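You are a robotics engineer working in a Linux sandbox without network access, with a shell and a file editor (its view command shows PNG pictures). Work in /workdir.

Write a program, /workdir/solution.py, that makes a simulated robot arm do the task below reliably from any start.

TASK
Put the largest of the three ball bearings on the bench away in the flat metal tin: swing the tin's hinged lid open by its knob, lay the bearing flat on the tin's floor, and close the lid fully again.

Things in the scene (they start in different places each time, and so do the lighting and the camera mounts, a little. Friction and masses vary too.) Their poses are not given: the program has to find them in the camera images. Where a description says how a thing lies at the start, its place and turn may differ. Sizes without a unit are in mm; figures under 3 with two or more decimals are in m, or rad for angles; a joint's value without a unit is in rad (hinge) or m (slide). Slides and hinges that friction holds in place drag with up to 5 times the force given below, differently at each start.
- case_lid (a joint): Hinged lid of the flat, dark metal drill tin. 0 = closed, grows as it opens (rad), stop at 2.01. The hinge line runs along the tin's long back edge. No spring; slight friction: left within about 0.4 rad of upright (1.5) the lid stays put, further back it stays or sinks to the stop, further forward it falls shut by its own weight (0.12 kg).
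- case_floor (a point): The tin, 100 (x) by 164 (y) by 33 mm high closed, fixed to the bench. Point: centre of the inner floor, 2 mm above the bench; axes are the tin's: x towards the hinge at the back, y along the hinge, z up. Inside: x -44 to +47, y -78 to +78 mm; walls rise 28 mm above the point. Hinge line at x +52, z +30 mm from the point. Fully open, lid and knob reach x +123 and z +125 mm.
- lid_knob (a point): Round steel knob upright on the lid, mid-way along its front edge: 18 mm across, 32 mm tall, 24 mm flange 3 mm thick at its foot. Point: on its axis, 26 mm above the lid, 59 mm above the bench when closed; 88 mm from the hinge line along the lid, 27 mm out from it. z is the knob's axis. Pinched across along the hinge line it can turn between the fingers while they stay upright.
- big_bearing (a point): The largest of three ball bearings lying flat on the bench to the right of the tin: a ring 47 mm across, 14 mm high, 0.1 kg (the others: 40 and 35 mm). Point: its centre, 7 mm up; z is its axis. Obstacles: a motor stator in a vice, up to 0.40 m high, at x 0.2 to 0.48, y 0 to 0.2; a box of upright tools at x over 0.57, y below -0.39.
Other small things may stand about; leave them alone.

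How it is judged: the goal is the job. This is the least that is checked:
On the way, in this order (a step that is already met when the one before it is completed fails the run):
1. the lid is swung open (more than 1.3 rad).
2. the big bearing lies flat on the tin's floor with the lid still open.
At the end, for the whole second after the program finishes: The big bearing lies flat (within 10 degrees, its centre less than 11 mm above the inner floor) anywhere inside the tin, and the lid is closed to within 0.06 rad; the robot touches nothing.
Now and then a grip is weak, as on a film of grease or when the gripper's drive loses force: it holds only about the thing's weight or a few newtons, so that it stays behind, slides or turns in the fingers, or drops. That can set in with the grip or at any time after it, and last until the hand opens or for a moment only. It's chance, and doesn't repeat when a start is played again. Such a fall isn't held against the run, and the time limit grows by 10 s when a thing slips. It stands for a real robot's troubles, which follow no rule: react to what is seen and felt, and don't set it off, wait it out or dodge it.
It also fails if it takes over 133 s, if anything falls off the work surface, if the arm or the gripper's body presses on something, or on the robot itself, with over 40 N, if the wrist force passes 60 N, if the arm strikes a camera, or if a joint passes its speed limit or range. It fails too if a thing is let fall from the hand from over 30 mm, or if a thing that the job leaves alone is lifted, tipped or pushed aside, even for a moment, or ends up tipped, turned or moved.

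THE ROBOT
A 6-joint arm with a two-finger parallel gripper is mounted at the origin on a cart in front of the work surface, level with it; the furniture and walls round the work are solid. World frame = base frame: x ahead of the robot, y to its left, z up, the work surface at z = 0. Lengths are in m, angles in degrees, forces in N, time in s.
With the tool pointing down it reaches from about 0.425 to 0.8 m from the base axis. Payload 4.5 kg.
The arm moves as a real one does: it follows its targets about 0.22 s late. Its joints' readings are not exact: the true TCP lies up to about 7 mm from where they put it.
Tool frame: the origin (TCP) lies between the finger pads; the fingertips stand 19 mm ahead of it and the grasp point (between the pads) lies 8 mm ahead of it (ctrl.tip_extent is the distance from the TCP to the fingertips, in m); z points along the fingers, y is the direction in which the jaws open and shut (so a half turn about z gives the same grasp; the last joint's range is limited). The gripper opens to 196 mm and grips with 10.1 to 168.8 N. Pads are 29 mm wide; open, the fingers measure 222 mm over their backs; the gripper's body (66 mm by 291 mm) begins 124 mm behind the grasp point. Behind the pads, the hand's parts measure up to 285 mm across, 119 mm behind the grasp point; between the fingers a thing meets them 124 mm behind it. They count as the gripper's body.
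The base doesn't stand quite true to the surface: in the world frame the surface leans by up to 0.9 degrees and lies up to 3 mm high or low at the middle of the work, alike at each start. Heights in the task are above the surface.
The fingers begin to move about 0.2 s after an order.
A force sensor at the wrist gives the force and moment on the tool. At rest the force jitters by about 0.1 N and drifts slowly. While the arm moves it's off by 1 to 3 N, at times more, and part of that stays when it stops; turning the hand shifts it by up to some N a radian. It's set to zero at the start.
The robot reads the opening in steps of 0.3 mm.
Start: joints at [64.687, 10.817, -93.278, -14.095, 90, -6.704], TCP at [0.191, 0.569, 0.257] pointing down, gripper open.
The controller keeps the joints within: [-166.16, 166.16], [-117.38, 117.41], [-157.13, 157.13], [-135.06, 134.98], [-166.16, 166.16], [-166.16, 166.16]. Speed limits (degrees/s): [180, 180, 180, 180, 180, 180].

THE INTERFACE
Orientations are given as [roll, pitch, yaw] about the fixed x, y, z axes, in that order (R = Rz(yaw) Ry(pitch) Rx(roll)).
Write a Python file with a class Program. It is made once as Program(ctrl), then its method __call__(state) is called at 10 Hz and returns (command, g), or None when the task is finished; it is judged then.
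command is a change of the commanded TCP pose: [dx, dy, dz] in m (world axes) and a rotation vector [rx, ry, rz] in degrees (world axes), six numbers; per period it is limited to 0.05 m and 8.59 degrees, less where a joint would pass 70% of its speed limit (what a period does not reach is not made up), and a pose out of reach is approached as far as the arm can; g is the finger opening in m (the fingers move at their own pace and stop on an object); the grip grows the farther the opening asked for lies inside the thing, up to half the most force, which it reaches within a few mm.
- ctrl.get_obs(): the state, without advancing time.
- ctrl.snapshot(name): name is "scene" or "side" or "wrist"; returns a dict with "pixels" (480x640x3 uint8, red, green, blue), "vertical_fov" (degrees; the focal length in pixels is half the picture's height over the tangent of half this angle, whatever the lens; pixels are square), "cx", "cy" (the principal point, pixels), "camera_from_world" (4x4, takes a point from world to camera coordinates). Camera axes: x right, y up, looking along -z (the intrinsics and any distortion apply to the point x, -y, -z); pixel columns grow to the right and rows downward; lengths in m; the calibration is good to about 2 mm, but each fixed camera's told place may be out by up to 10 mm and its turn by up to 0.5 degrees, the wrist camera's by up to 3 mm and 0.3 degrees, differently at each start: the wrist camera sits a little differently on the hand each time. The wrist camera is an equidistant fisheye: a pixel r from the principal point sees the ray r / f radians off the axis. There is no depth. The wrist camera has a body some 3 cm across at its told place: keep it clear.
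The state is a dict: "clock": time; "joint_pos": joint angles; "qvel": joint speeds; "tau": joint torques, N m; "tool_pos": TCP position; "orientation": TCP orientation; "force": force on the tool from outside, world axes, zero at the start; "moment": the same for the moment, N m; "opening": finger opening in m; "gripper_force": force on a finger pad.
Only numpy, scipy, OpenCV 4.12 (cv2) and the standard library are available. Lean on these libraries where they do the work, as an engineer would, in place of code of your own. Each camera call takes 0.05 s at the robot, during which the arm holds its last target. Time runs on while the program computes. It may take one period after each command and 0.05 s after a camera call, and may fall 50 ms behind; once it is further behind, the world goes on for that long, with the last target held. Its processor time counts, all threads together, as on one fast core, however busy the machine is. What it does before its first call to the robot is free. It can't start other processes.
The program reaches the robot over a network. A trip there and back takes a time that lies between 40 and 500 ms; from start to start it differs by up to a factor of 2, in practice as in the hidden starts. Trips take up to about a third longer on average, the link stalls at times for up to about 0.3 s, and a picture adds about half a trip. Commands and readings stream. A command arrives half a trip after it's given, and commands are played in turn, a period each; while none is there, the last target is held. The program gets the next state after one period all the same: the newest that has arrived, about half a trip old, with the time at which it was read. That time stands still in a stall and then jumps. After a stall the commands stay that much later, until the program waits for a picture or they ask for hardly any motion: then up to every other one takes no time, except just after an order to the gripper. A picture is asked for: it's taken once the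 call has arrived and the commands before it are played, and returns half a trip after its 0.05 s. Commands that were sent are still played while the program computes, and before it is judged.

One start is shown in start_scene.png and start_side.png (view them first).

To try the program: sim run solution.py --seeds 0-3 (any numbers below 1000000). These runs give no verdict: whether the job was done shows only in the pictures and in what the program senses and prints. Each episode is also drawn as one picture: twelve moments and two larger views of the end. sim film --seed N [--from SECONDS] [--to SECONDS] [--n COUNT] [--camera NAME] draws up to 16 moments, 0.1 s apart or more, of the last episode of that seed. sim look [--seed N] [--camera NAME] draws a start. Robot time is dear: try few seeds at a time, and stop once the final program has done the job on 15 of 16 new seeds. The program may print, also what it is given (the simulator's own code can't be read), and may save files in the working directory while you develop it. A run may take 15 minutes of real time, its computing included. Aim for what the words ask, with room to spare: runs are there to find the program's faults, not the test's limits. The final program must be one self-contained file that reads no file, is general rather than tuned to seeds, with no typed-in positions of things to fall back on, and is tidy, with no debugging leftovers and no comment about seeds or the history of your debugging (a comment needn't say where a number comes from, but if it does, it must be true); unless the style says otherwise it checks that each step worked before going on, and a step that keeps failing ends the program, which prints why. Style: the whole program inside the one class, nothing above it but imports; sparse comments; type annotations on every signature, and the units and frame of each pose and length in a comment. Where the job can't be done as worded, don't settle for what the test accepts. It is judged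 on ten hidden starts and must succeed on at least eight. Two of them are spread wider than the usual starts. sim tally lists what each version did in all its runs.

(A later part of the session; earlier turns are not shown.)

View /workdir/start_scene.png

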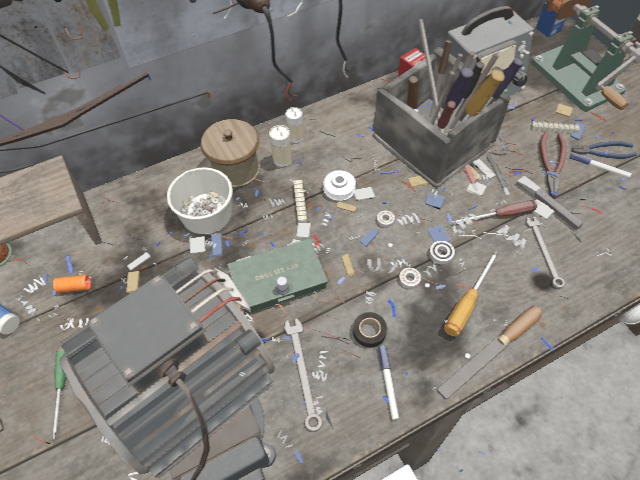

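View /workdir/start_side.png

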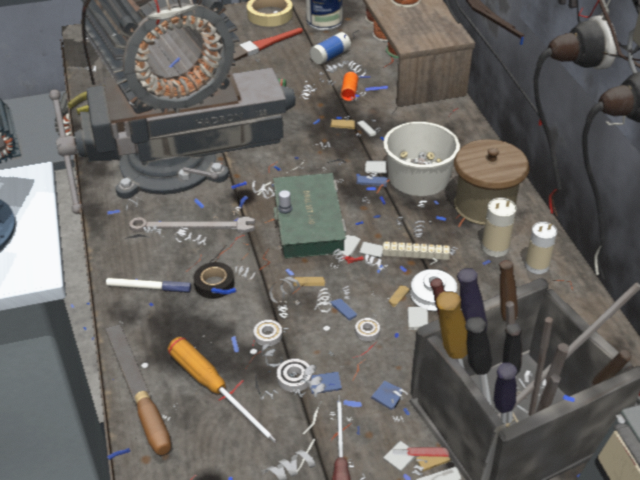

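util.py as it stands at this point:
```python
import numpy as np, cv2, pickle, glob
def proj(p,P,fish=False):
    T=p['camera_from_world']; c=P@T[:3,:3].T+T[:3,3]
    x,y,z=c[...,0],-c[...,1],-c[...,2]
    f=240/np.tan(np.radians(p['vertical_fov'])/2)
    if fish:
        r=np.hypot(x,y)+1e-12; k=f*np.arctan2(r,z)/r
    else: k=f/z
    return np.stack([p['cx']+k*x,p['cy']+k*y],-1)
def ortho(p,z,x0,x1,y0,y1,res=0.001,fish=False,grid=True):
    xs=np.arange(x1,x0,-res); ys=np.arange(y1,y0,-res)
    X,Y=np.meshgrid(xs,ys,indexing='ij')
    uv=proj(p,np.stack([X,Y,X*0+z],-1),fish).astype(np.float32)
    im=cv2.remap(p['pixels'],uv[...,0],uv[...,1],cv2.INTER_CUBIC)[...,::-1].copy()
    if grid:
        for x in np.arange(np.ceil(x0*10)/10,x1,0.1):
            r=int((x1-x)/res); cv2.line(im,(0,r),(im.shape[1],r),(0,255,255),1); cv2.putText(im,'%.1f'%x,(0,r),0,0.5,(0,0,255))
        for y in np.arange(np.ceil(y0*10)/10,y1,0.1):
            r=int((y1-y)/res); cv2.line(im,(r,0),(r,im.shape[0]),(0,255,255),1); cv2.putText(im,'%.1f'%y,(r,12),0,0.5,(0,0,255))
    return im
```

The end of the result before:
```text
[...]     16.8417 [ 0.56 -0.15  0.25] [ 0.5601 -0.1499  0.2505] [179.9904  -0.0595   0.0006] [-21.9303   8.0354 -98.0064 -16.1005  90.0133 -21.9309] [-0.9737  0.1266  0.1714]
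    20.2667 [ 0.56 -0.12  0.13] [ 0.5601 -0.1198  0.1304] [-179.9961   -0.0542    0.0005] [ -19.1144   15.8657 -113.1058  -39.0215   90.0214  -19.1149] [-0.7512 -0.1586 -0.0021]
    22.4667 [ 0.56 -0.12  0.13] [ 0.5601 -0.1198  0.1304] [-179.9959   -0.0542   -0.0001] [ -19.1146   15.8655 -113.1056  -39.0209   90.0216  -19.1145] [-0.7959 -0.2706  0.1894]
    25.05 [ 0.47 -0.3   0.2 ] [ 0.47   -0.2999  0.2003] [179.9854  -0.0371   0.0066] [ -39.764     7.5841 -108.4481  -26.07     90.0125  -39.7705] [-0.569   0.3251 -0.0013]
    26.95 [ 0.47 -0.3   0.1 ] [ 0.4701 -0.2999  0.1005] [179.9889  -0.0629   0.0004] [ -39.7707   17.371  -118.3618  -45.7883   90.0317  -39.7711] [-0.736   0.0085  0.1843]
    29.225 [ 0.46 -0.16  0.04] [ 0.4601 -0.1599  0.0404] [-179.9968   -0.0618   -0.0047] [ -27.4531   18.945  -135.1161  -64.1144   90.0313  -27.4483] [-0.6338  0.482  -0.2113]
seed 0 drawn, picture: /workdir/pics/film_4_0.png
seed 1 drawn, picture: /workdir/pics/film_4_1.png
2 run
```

```bash
cd /workdir; python3 -c "
from util import *
np.set_printoptions(precision=4,suppress=True,linewidth=200)
log,pics=pickle.load(open(sorted(glob.glob('d/ex1*'))[0],'rb'))
w=[p['pixels'][...,::-1] for p in pics if p['name']=='wrist']
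cv2.imwrite('o.png',np.vstack([np.hstack(w[1:4]),np.hstack(w[4:7]),np.hstack(w[7:10])]))
for st,p,g in log[-75:]: print(round(st['clock'],2),p,st['tool_pos'],st['force'],st['opening'],st['gripper_force'])
"
```

View /workdir/o.png

View /workdir/pics/film_4_1.png

```text
20.07 [ 0.4713 -0.2974  0.199 ] [ 0.5009 -0.2383  0.1757] [ 1.2337 -0.9993 -0.8815] 0.19601700000000002 0.0
20.18 [ 0.47 -0.3   0.2 ] [ 0.4916 -0.2567  0.1829] [ 0.5744 -1.885   0.5951] 0.19601700000000002 0.0
20.27 [ 0.47 -0.3   0.2 ] [ 0.4847 -0.2704  0.1882] [ 0.6457 -2.2525  0.1325] 0.19601700000000002 0.0
20.37 [ 0.47 -0.3   0.2 ] [ 0.4787 -0.2826  0.1932] [ 0.1044 -2.3903  0.6072] 0.19601700000000002 0.0
20.48 [ 0.47 -0.3   0.2 ] [ 0.4741 -0.2919  0.197 ] [ 0.5782 -1.6767  0.2796] 0.19601700000000002 0.0
20.57 [ 0.47 -0.3   0.2 ] [ 0.4719 -0.2962  0.1988] [ 0.7353 -1.3885  0.1241] 0.19601700000000002 0.0
20.67 [ 0.47 -0.3   0.2 ] [ 0.4707 -0.2983  0.1996] [ 1.0822 -0.923  -0.3697] 0.19601700000000002 0.0
21.17 [ 0.47   -0.3     0.1945] [ 0.4701 -0.2998  0.2003] [ 0.875  -0.6136 -0.0048] 0.19601700000000002 0.0
21.27 [ 0.47   -0.3     0.1802] [ 0.4701 -0.2998  0.2004] [ 0.9256 -0.5817  0.017 ] 0.19601700000000002 0.0
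21.37 [ 0.47   -0.3     0.1606] [ 0.4701 -0.2999  0.2004] [ 0.8277 -0.5398  0.0444] 0.19601700000000002 0.0
21.46 [ 0.47   -0.3     0.1394] [ 0.4703 -0.3001  0.2003] [ 0.5782 -0.2053  0.933 ] 0.19601700000000002 0.0
21.57 [ 0.47   -0.3     0.1198] [ 0.4707 -0.3004  0.1953] [ 1.0215 -0.3321  1.2252] 0.19601700000000002 0.0
21.67 [ 0.47   -0.3     0.1055] [ 0.4707 -0.3004  0.1834] [ 0.8343 -0.1689  0.6196] 0.19601700000000002 0.0
21.77 [ 0.47 -0.3   0.1 ] [ 0.4709 -0.3006  0.1654] [ 1.1705 -0.0177  0.5869] 0.19601700000000002 0.0
21.88 [ 0.47 -0.3   0.1 ] [ 0.4709 -0.3006  0.1464] [ 0.9137 -1.4057  0.2726] 0.19601700000000002 0.0
21.97 [ 0.47 -0.3   0.1 ] [ 0.4707 -0.3004  0.1296] [ 0.2045 -0.2829 -0.7617] 0.19601700000000002 0.0
22.07 [ 0.47 -0.3   0.1 ] [ 0.4704 -0.3001  0.1153] [ 1.2388 -1.0107 -0.7465] 0.19601700000000002 0.0
22.18 [ 0.47 -0.3   0.1 ] [ 0.4701 -0.2999  0.1065] [ 0.805  -0.8654 -1.3488] 0.19601700000000002 0.0
22.27 [ 0.47 -0.3   0.1 ] [ 0.4702 -0.3     0.1032] [ 0.573  -0.6759 -0.439 ] 0.19601700000000002 0.0
22.76 [ 0.4698 -0.2967  0.0986] [ 0.4701 -0.2999  0.1005] [ 0.8619 -0.6667  0.0115] 0.19601700000000002 0.0
22.85 [ 0.4691 -0.2878  0.0948] [ 0.4701 -0.2999  0.1005] [ 1.0585 -0.5709 -0.0844] 0.19601700000000002 0.0
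22.97 [ 0.4682 -0.2744  0.089 ] [ 0.47   -0.2999  0.1004] [ 0.9663 -0.8729  0.1254] 0.19601700000000002 0.0
23.05 [ 0.467  -0.2579  0.082 ] [ 0.4698 -0.2994  0.0999] [ 0.5045 -1.9794  0.8341] 0.19601700000000002 0.0
23.16 [ 0.4657 -0.2395  0.0741] [ 0.4693 -0.2953  0.0975] [ 0.5109 -1.2521 -0.2139] 0.18546900000000002 0.0
23.26 [ 0.4643 -0.2205  0.0659] [ 0.4689 -0.288   0.0944] [ 0.4687 -1.8339  0.6577] 0.164666 0.0
23.36 [ 0.463  -0.2021  0.058 ] [ 0.4684 -0.2768  0.0898] [ 0.9783 -1.1668  0.0798] 0.142691 0.0
23.44 [ 0.4618 -0.1856  0.051 ] [ 0.4677 -0.2653  0.085 ] [ 0.6873 -1.0955  0.3401] 0.12423200000000001 0.0
23.57 [ 0.4609 -0.1722  0.0452] [ 0.4665 -0.245   0.0765] [ 1.6207 -1.4596 -0.4581] 0.09639700000000001 0.0
23.67 [ 0.4602 -0.1633  0.0414] [ 0.4656 -0.2274  0.0696] [-0.575  -0.6609 -0.0564] 0.074422 0.0
23.74 [ 0.46 -0.16  0.04] [ 0.4647 -0.214   0.0639] [ 0.8941 -0.2689 -0.1563] 0.057721 0.0
23.86 [ 0.46 -0.16  0.04] [ 0.4632 -0.1944  0.0556] [ 1.2837 -0.1393 -0.2566] 0.031644000000000005 0.0
23.96 [ 0.46 -0.16  0.04] [ 0.462  -0.1804  0.0496] [ 1.6282 -0.1631 -0.8158] 0.009669 0.0
24.06 [ 0.46 -0.16  0.04] [ 0.4625 -0.1751  0.0481] [ -3.7293 -18.188   19.3051] 0.001172 10.183057627664311
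24.06 [ 0.46 -0.16  0.04] [ 0.4625 -0.1751  0.0481] [ -3.7293 -18.188   19.3051] 0.001172 10.183057627664311
24.06 [ 0.46 -0.16  0.04] [ 0.4625 -0.1751  0.0481] [ -3.7293 -18.188   19.3051] 0.001172 10.183057627664311
24.86 [ 0.46   -0.16    0.0395] [ 0.4631 -0.1716  0.0477] [ -6.6854 -30.4955  32.1032] 0.000586 15.909145045284276
24.97 [ 0.46   -0.16    0.0395] [ 0.4631 -0.1716  0.0477] [ -6.8045 -30.4667  32.1603] 0.000586 15.910412014313806
25.06 [ 0.46   -0.16    0.0395] [ 0.4631 -0.1716  0.0477] [ -6.8088 -30.5566  32.2326] 0.000586 15.92792840047423
25.17 [ 0.46   -0.16    0.0395] [ 0.4631 -0.1716  0.0476] [ -8.5929 -29.6203  34.9351] 0.000586 17.420744261489745
25.27 [ 0.46   -0.16    0.0395] [ 0.4631 -0.1717  0.0475] [-10.6704 -28.6961  37.9959] 0.000586 19.039087057244615
25.36 [ 0.46   -0.16    0.0395] [ 0.4632 -0.1717  0.0475] [-11.5024 -28.1021  39.2823] 0.000586 19.684850022786122
25.47 [ 0.46   -0.16    0.0395] [ 0.4632 -0.1717  0.0475] [-11.826  -27.9494  39.8876] 0.000586 19.97688895004103
25.57 [ 0.46   -0.16    0.0395] [ 0.4632 -0.1717  0.0475] [-12.0653 -27.8461  40.1771] 0.000586 20.07913466906757
25.66 [ 0.46   -0.16    0.0395] [ 0.4632 -0.1717  0.0475] [-12.0337 -27.8203  40.1292] 0.000586 20.109198595164344
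25.77 [ 0.46   -0.16    0.0395] [ 0.4632 -0.1717  0.0475] [-12.0677 -27.8896  40.2246] 0.000586 20.126146070288087
25.88 [ 0.46   -0.16    0.0395] [ 0.4632 -0.1717  0.0475] [-12.1615 -27.7415  40.35  ] 0.000586 20.13220297245425
25.97 [ 0.46   -0.16    0.0395] [ 0.4632 -0.1717  0.0475] [-12.197  -27.8546  40.3256] 0.000586 20.132803188971593
26.07 [ 0.46   -0.16    0.0395] [ 0.4632 -0.1717  0.0475] [-12.1072 -27.8977  40.3115] 0.000586 20.13333321076061
26.18 [ 0.46   -0.16    0.0395] [ 0.4632 -0.1717  0.0475] [-12.1376 -27.8193  40.2145] 0.000586 20.134075772293727
26.25 [ 0.46   -0.16    0.0395] [ 0.4632 -0.1717  0.0475] [-12.0549 -27.8217  40.2641] 0.000586 20.13358017513383
26.38 [ 0.46   -0.16    0.0395] [ 0.4632 -0.1717  0.0475] [-12.0675 -27.8384  40.2739] 0.000586 20.134877527416393
26.86 [ 0.46   -0.16    0.0397] [ 0.4632 -0.1717  0.0475] [-12.1748 -27.8597  40.2803] 0.000586 20.134082160111575
26.92 [ 0.46   -0.16    0.0404] [ 0.4632 -0.1717  0.0475] [-12.1393 -27.8875  40.2348] 0.000586 20.13376996947045
26.92 [ 0.46   -0.16    0.0413] [ 0.4632 -0.1717  0.0475] [-12.1393 -27.8875  40.2348] 0.000586 20.13376996947045
27.14 [ 0.46   -0.16    0.0426] [ 0.4632 -0.1717  0.0475] [-12.1777 -27.9453  40.1887] 0.000586 20.13374689293414
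27.27 [ 0.46   -0.16    0.0441] [ 0.4632 -0.1717  0.0475] [-12.1781 -27.8188  40.306 ] 0.000586 20.134078668525035
27.37 [ 0.46   -0.16    0.0458] [ 0.4632 -0.1717  0.0475] [-12.0843 -27.9026  40.2166] 0.000586 20.133929724070185
27.46 [ 0.46   -0.16    0.0476] [ 0.4631 -0.1716  0.0475] [ -9.3635 -28.9427  38.5193] 0.000586 19.177905007672962
27.57 [ 0.46   -0.16    0.0495] [ 0.463  -0.1712  0.0477] [ -1.226  -27.0236  28.1904] 0.000586 13.736507136143246
27.66 [ 0.46   -0.16    0.0514] [ 0.463  -0.1693  0.0478] [  1.0115 -22.4036  23.2969] 0.000586 11.548784250217068
27.76 [ 0.46   -0.16    0.0532] [ 0.4627 -0.1669  0.0479] [  2.7761 -16.6735  17.1888] 0.000586 8.503764828229805
27.86 [ 0.46   -0.16    0.0549] [ 0.4621 -0.1644  0.048 ] [  3.2882 -10.6611  10.8955] 0.000586 5.355133512639441
27.96 [ 0.46   -0.16    0.0564] [ 0.4611 -0.1617  0.0478] [ 0.6075 -2.6066  2.2657] 0.000586 0.7183087351404538
28.07 [ 0.46   -0.16    0.0577] [ 0.4596 -0.1595  0.0479] [ 0.8986 -0.8347 -0.0961] 0.000586 0.0
28.16 [ 0.46   -0.16    0.0586] [ 0.4593 -0.1592  0.0493] [ 0.9747 -0.6998 -0.395 ] 0.000586 0.0
28.24 [ 0.46   -0.16    0.0593] [ 0.4596 -0.1594  0.0511] [ 0.5726 -0.9397 -0.5813] 0.000586 0.0
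28.37 [ 0.46   -0.16    0.0595] [ 0.4599 -0.1595  0.0535] [ 0.8329 -0.7171  0.1635] 0.000586 0.0
28.42 [ 0.46   -0.16    0.0595] [ 0.46   -0.1596  0.0544] [ 0.6827 -0.8324  0.1872] 0.000586 0.0
28.42 [ 0.46   -0.16    0.0595] [ 0.46   -0.1596  0.0544] [ 0.6827 -0.8324  0.1872] 0.000586 0.0
28.42 [ 0.46   -0.16    0.0595] [ 0.46   -0.1596  0.0544] [ 0.6827 -0.8324  0.1872] 0.000586 0.0
28.77 [ 0.46   -0.16    0.0595] [ 0.4601 -0.1597  0.0589] [ 1.0759 -0.6364 -0.0595] 0.000586 0.0
28.87 [ 0.46   -0.16    0.0595] [ 0.4601 -0.1597  0.0594] [ 0.8216 -0.369  -0.1082] 0.000586 0.0
28.96 [ 0.46   -0.16    0.0595] [ 0.4601 -0.1597  0.0597] [ 0.9369 -0.4985 -0.1003] 0.000586 0.0
29.06 [ 0.46   -0.16    0.0595] [ 0.4601 -0.1596  0.0598] [ 0.8811 -0.5009 -0.0836] 0.000586 0.0
29.16 [ 0.46   -0.16    0.0595] [ 0.4601 -0.1596  0.0598] [ 1.0455 -0.7434 -0.0983] 0.000586 0.0
```

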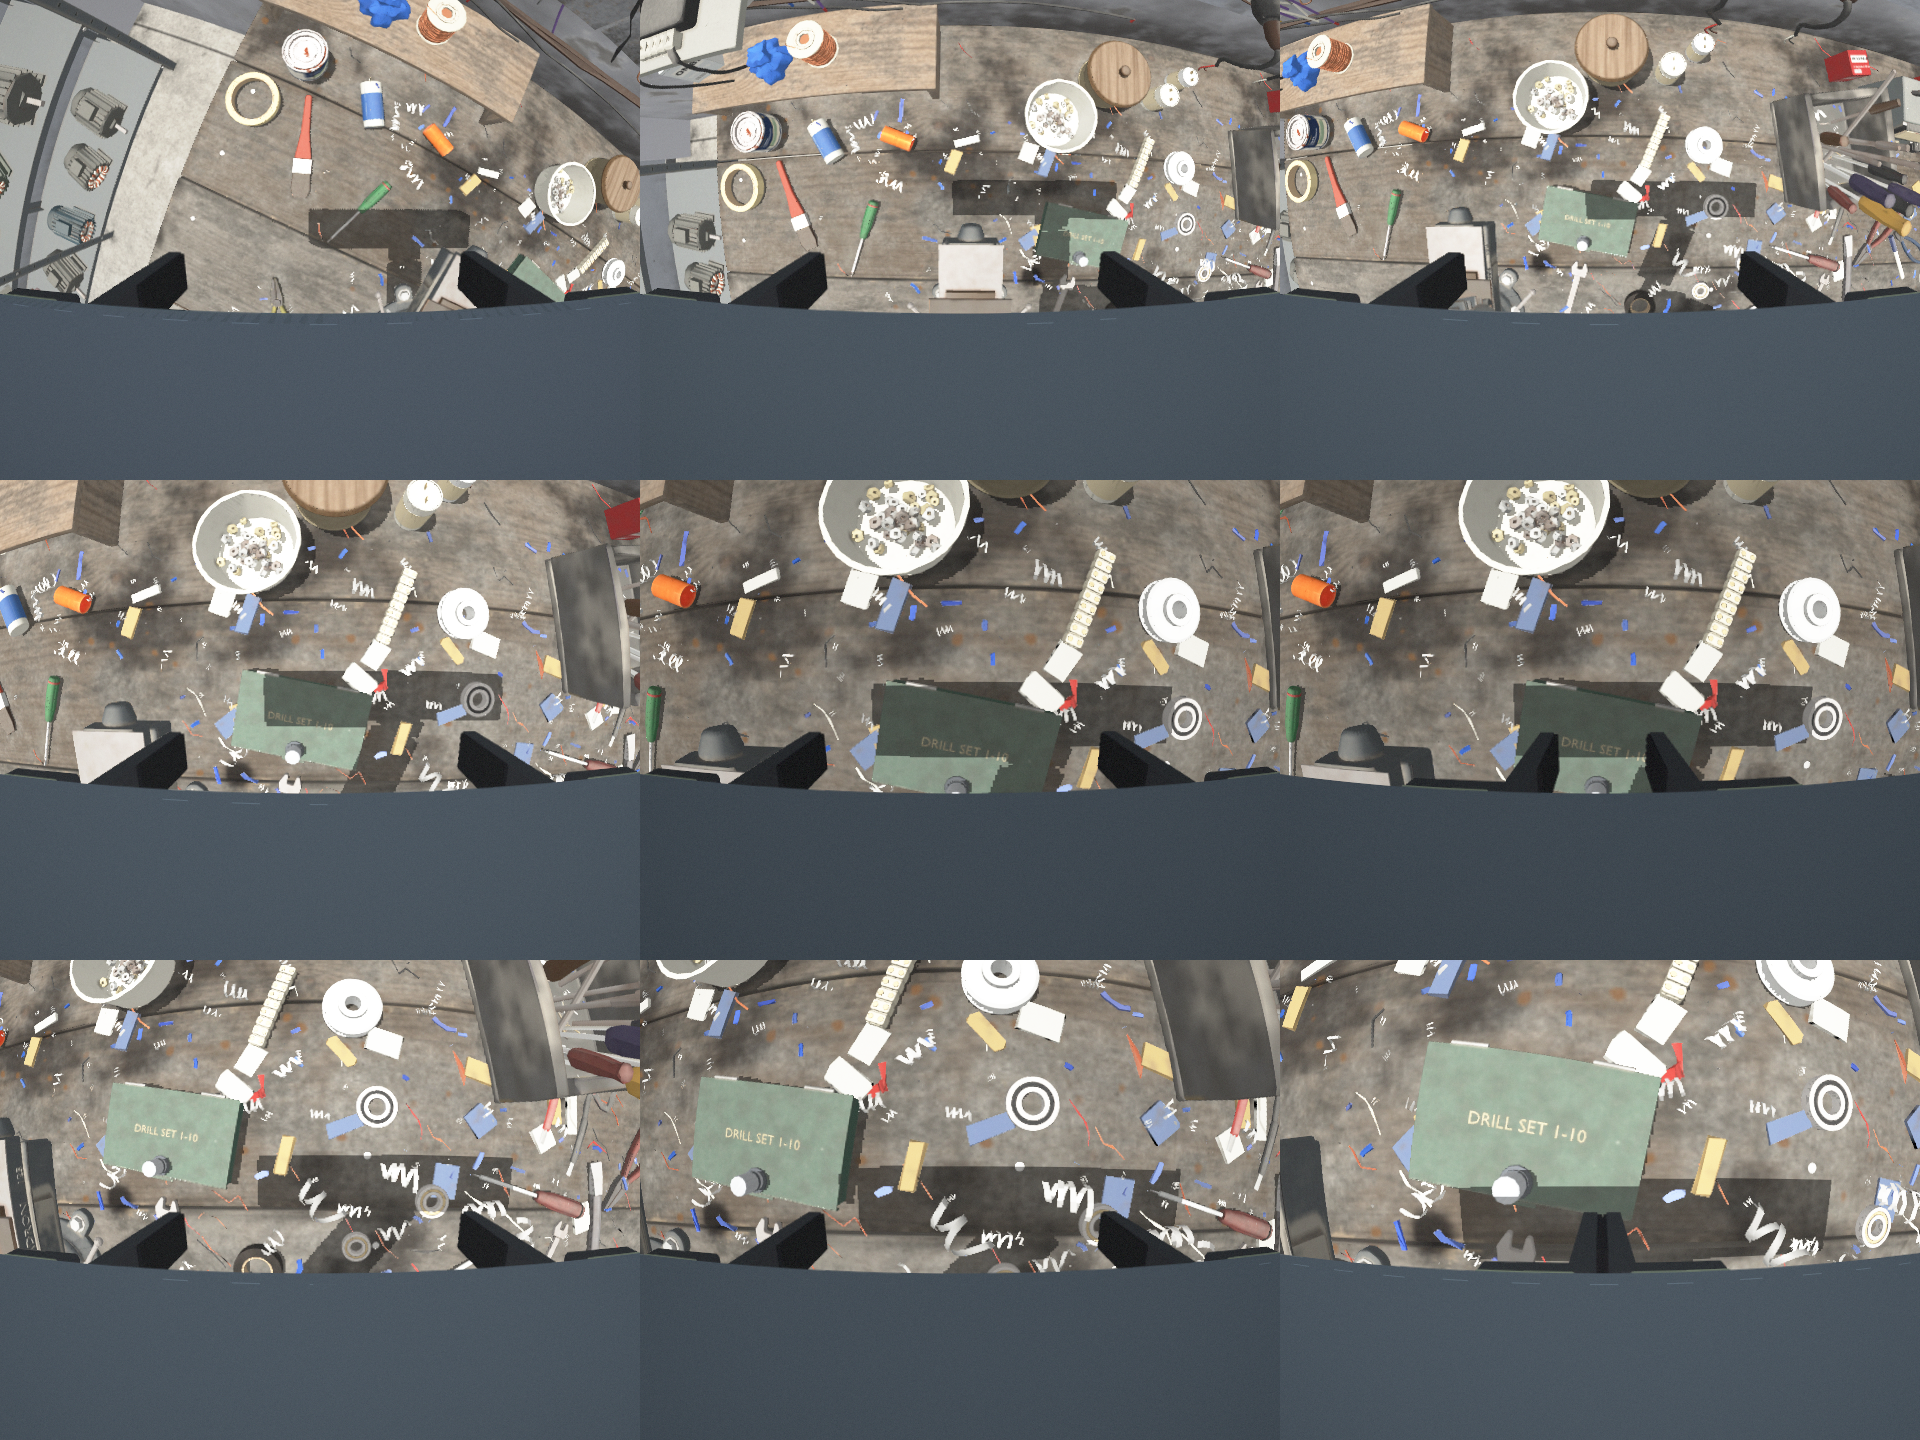

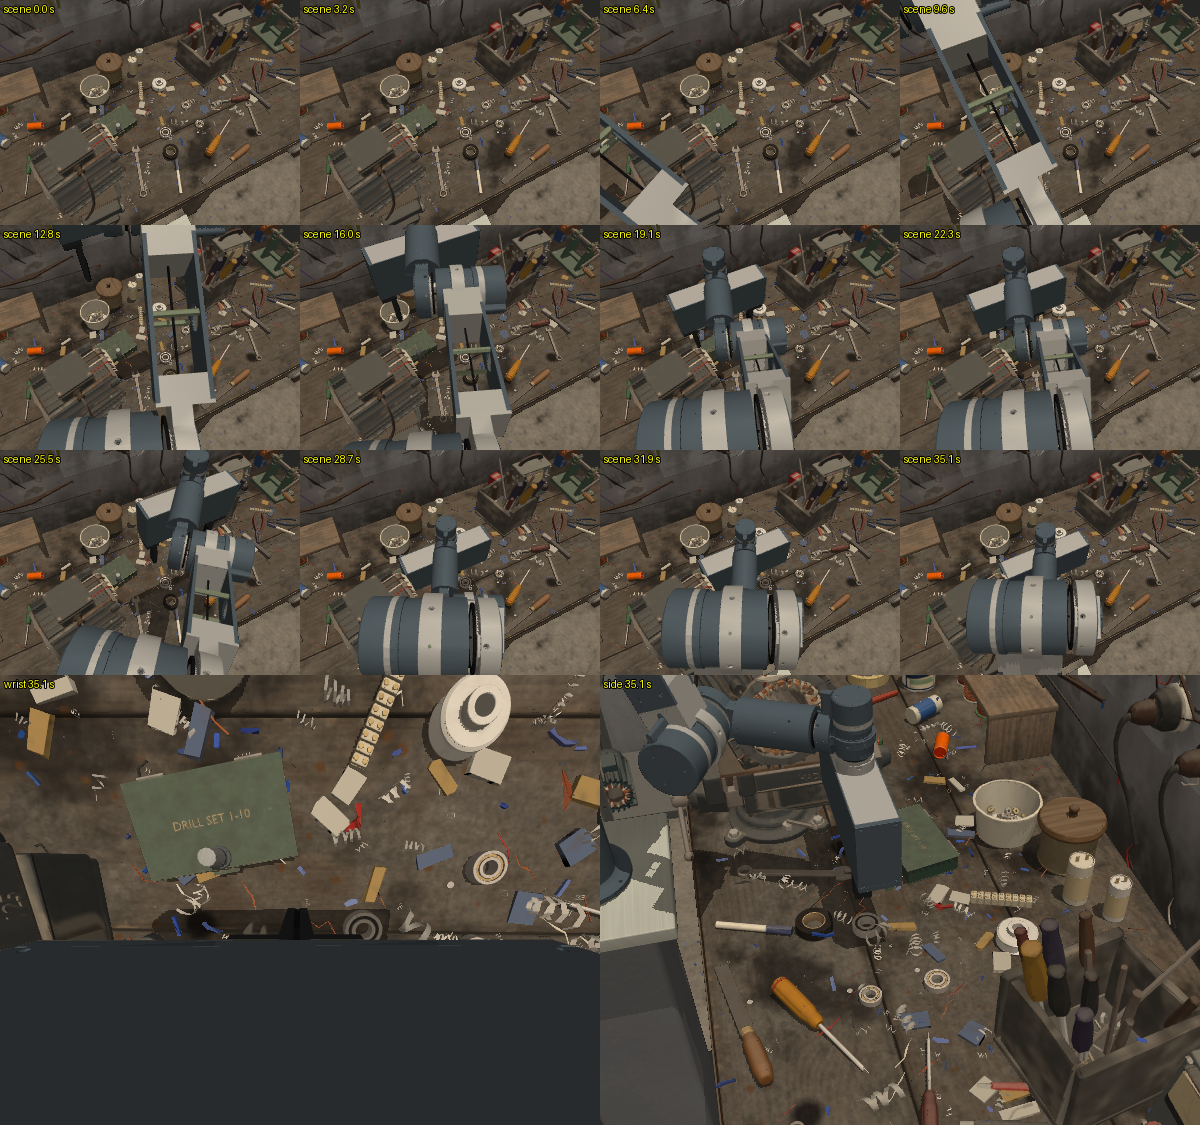

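```bash
cd /workdir; cat > a.py <<'E'
from util import *
from scipy.optimize import least_squares
np.set_printoptions(precision=4,suppress=True,linewidth=200)
log,pics=pickle.load(open(sorted(glob.glob('d/ex1*'))[0],'rb'))
L=log[:200]
q=np.radians([s['joint_pos'] for s,_,_ in L]); P=np.array([s['tool_pos'] for s,_,_ in L])
def f(v):
    r=v[0]*np.sin(q[:,1])+v[1]*np.sin(q[:,1]-q[:,2])+v[2]; z=v[3]+v[0]*np.cos(q[:,1])+v[1]*np.cos(q[:,1]-q[:,2])
    return (np.c_[r*np.cos(q[:,0])-v[4]*np.sin(q[:,0]),r*np.sin(q[:,0])+v[4]*np.cos(q[:,0]),z]-P).ravel()
r=least_squares(f,[.4,.4,.2,0,.07]);print(r.x,np.abs(r.fun).max())
sc=[p for p in pics if p['name']=='scene']; sd=[p for p in pics if p['name']=='side']
im=np.vstack([np.hstack([sc[0]['pixels'],sd[0]['pixels']]),np.hstack([sc[2]['pixels'],sd[2]['pixels']])])[...,::-1]
im=cv2.resize(im,None,fx=1.5,fy=1.5,interpolation=cv2.INTER_CUBIC)
a=np.linspace(0,6.283,60)
for k,p in enumerate([sc[0],sd[0]]):
  for y in (0.02,0.19):
    c=np.c_[0.35+0.115*np.cos(a),a*0+y,0.26+0.115*np.sin(a)]
    cv2.polylines(im,[((proj(p,c)+[640*k,0])*1.5).astype(np.int32)],False,(0,0,255))
cv2.imwrite('o.png',im)
E
python3 a.py
```

View /workdir/o.png

```text
[ 0.3808  0.309   0.2249 -0.0405  0.0696] 0.007748039650817495
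```

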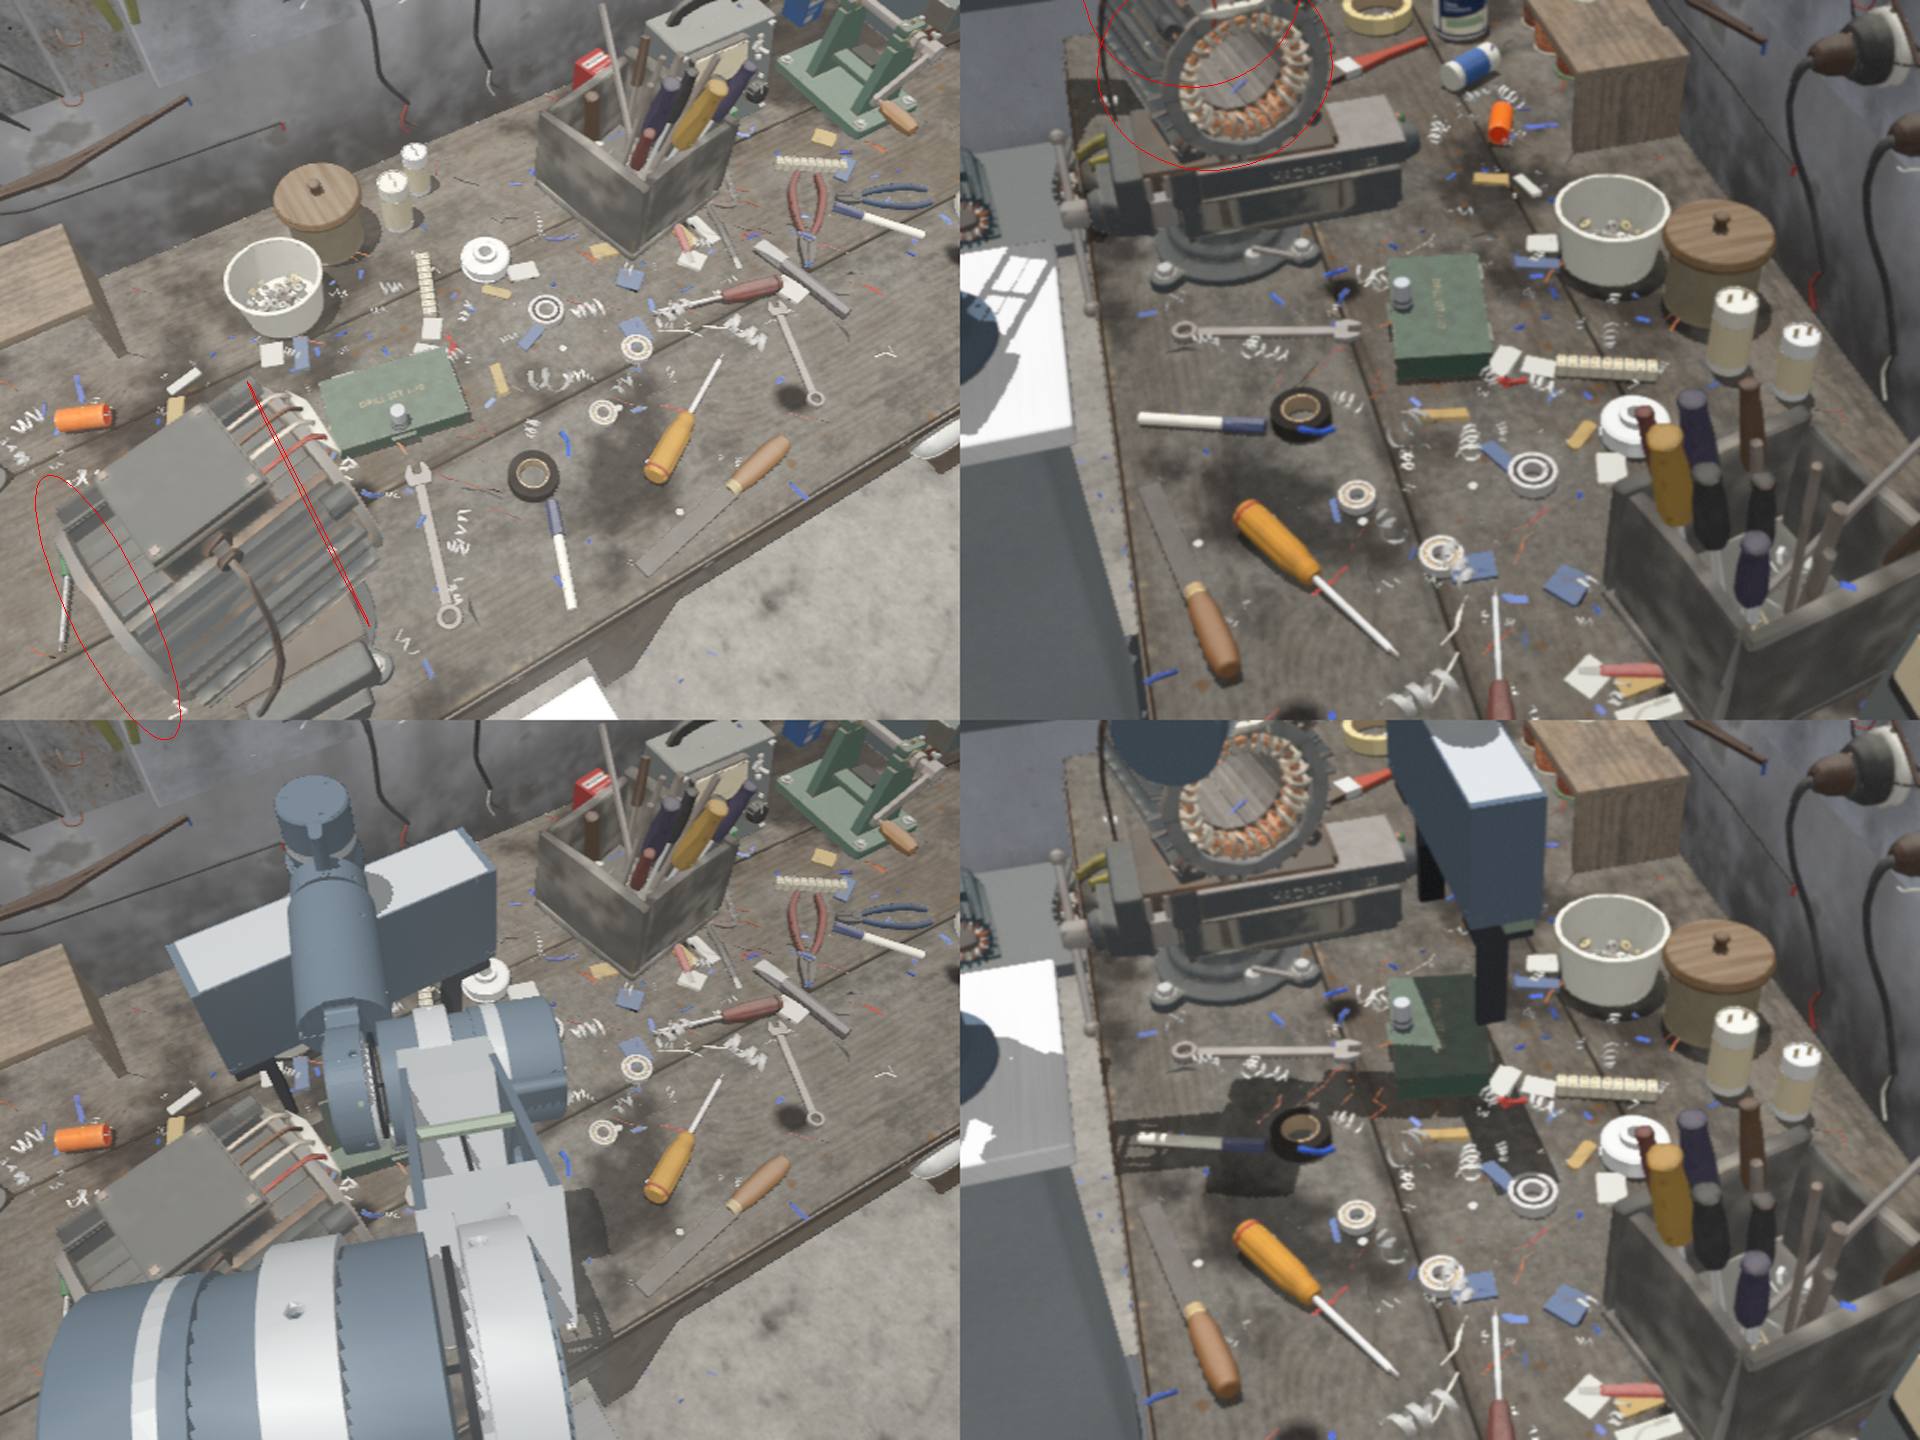

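```bash
cd /workdir; for s in $(seq 10 33); do sim look --seed $s --camera side; done > looks.txt; python3 -c "
import cv2,numpy as np
fs=[l.split()[-1] for l in open('looks.txt')]
im=[cv2.imread(f)[130:450,140:460] for f in fs]
cv2.imwrite('o.png',np.vstack([np.hstack(im[i*6:i*6+6]) for i in range(4)]))
log,pics=__import__('pickle').load(open(sorted(__import__('glob').glob('d/ex1*'))[0],'rb'))
w=[p['pixels'][...,::-1] for p in pics if p['name']=='wrist']
z=lambda a,k:cv2.resize(a,None,fx=k,fy=k,interpolation=cv2.INTER_NEAREST)
cv2.imwrite('o2.png',np.vstack([np.hstack([z(w[0][230:330,80:200],6),z(w[0][230:330,440:560],6)]),np.hstack([z(w[8][100:200,330:450],6),z(w[9][160:260,180:300],6)]),z(w[6][230:330,200:440],6)]))
"
```

View /workdir/o.png

View /workdir/o2.png

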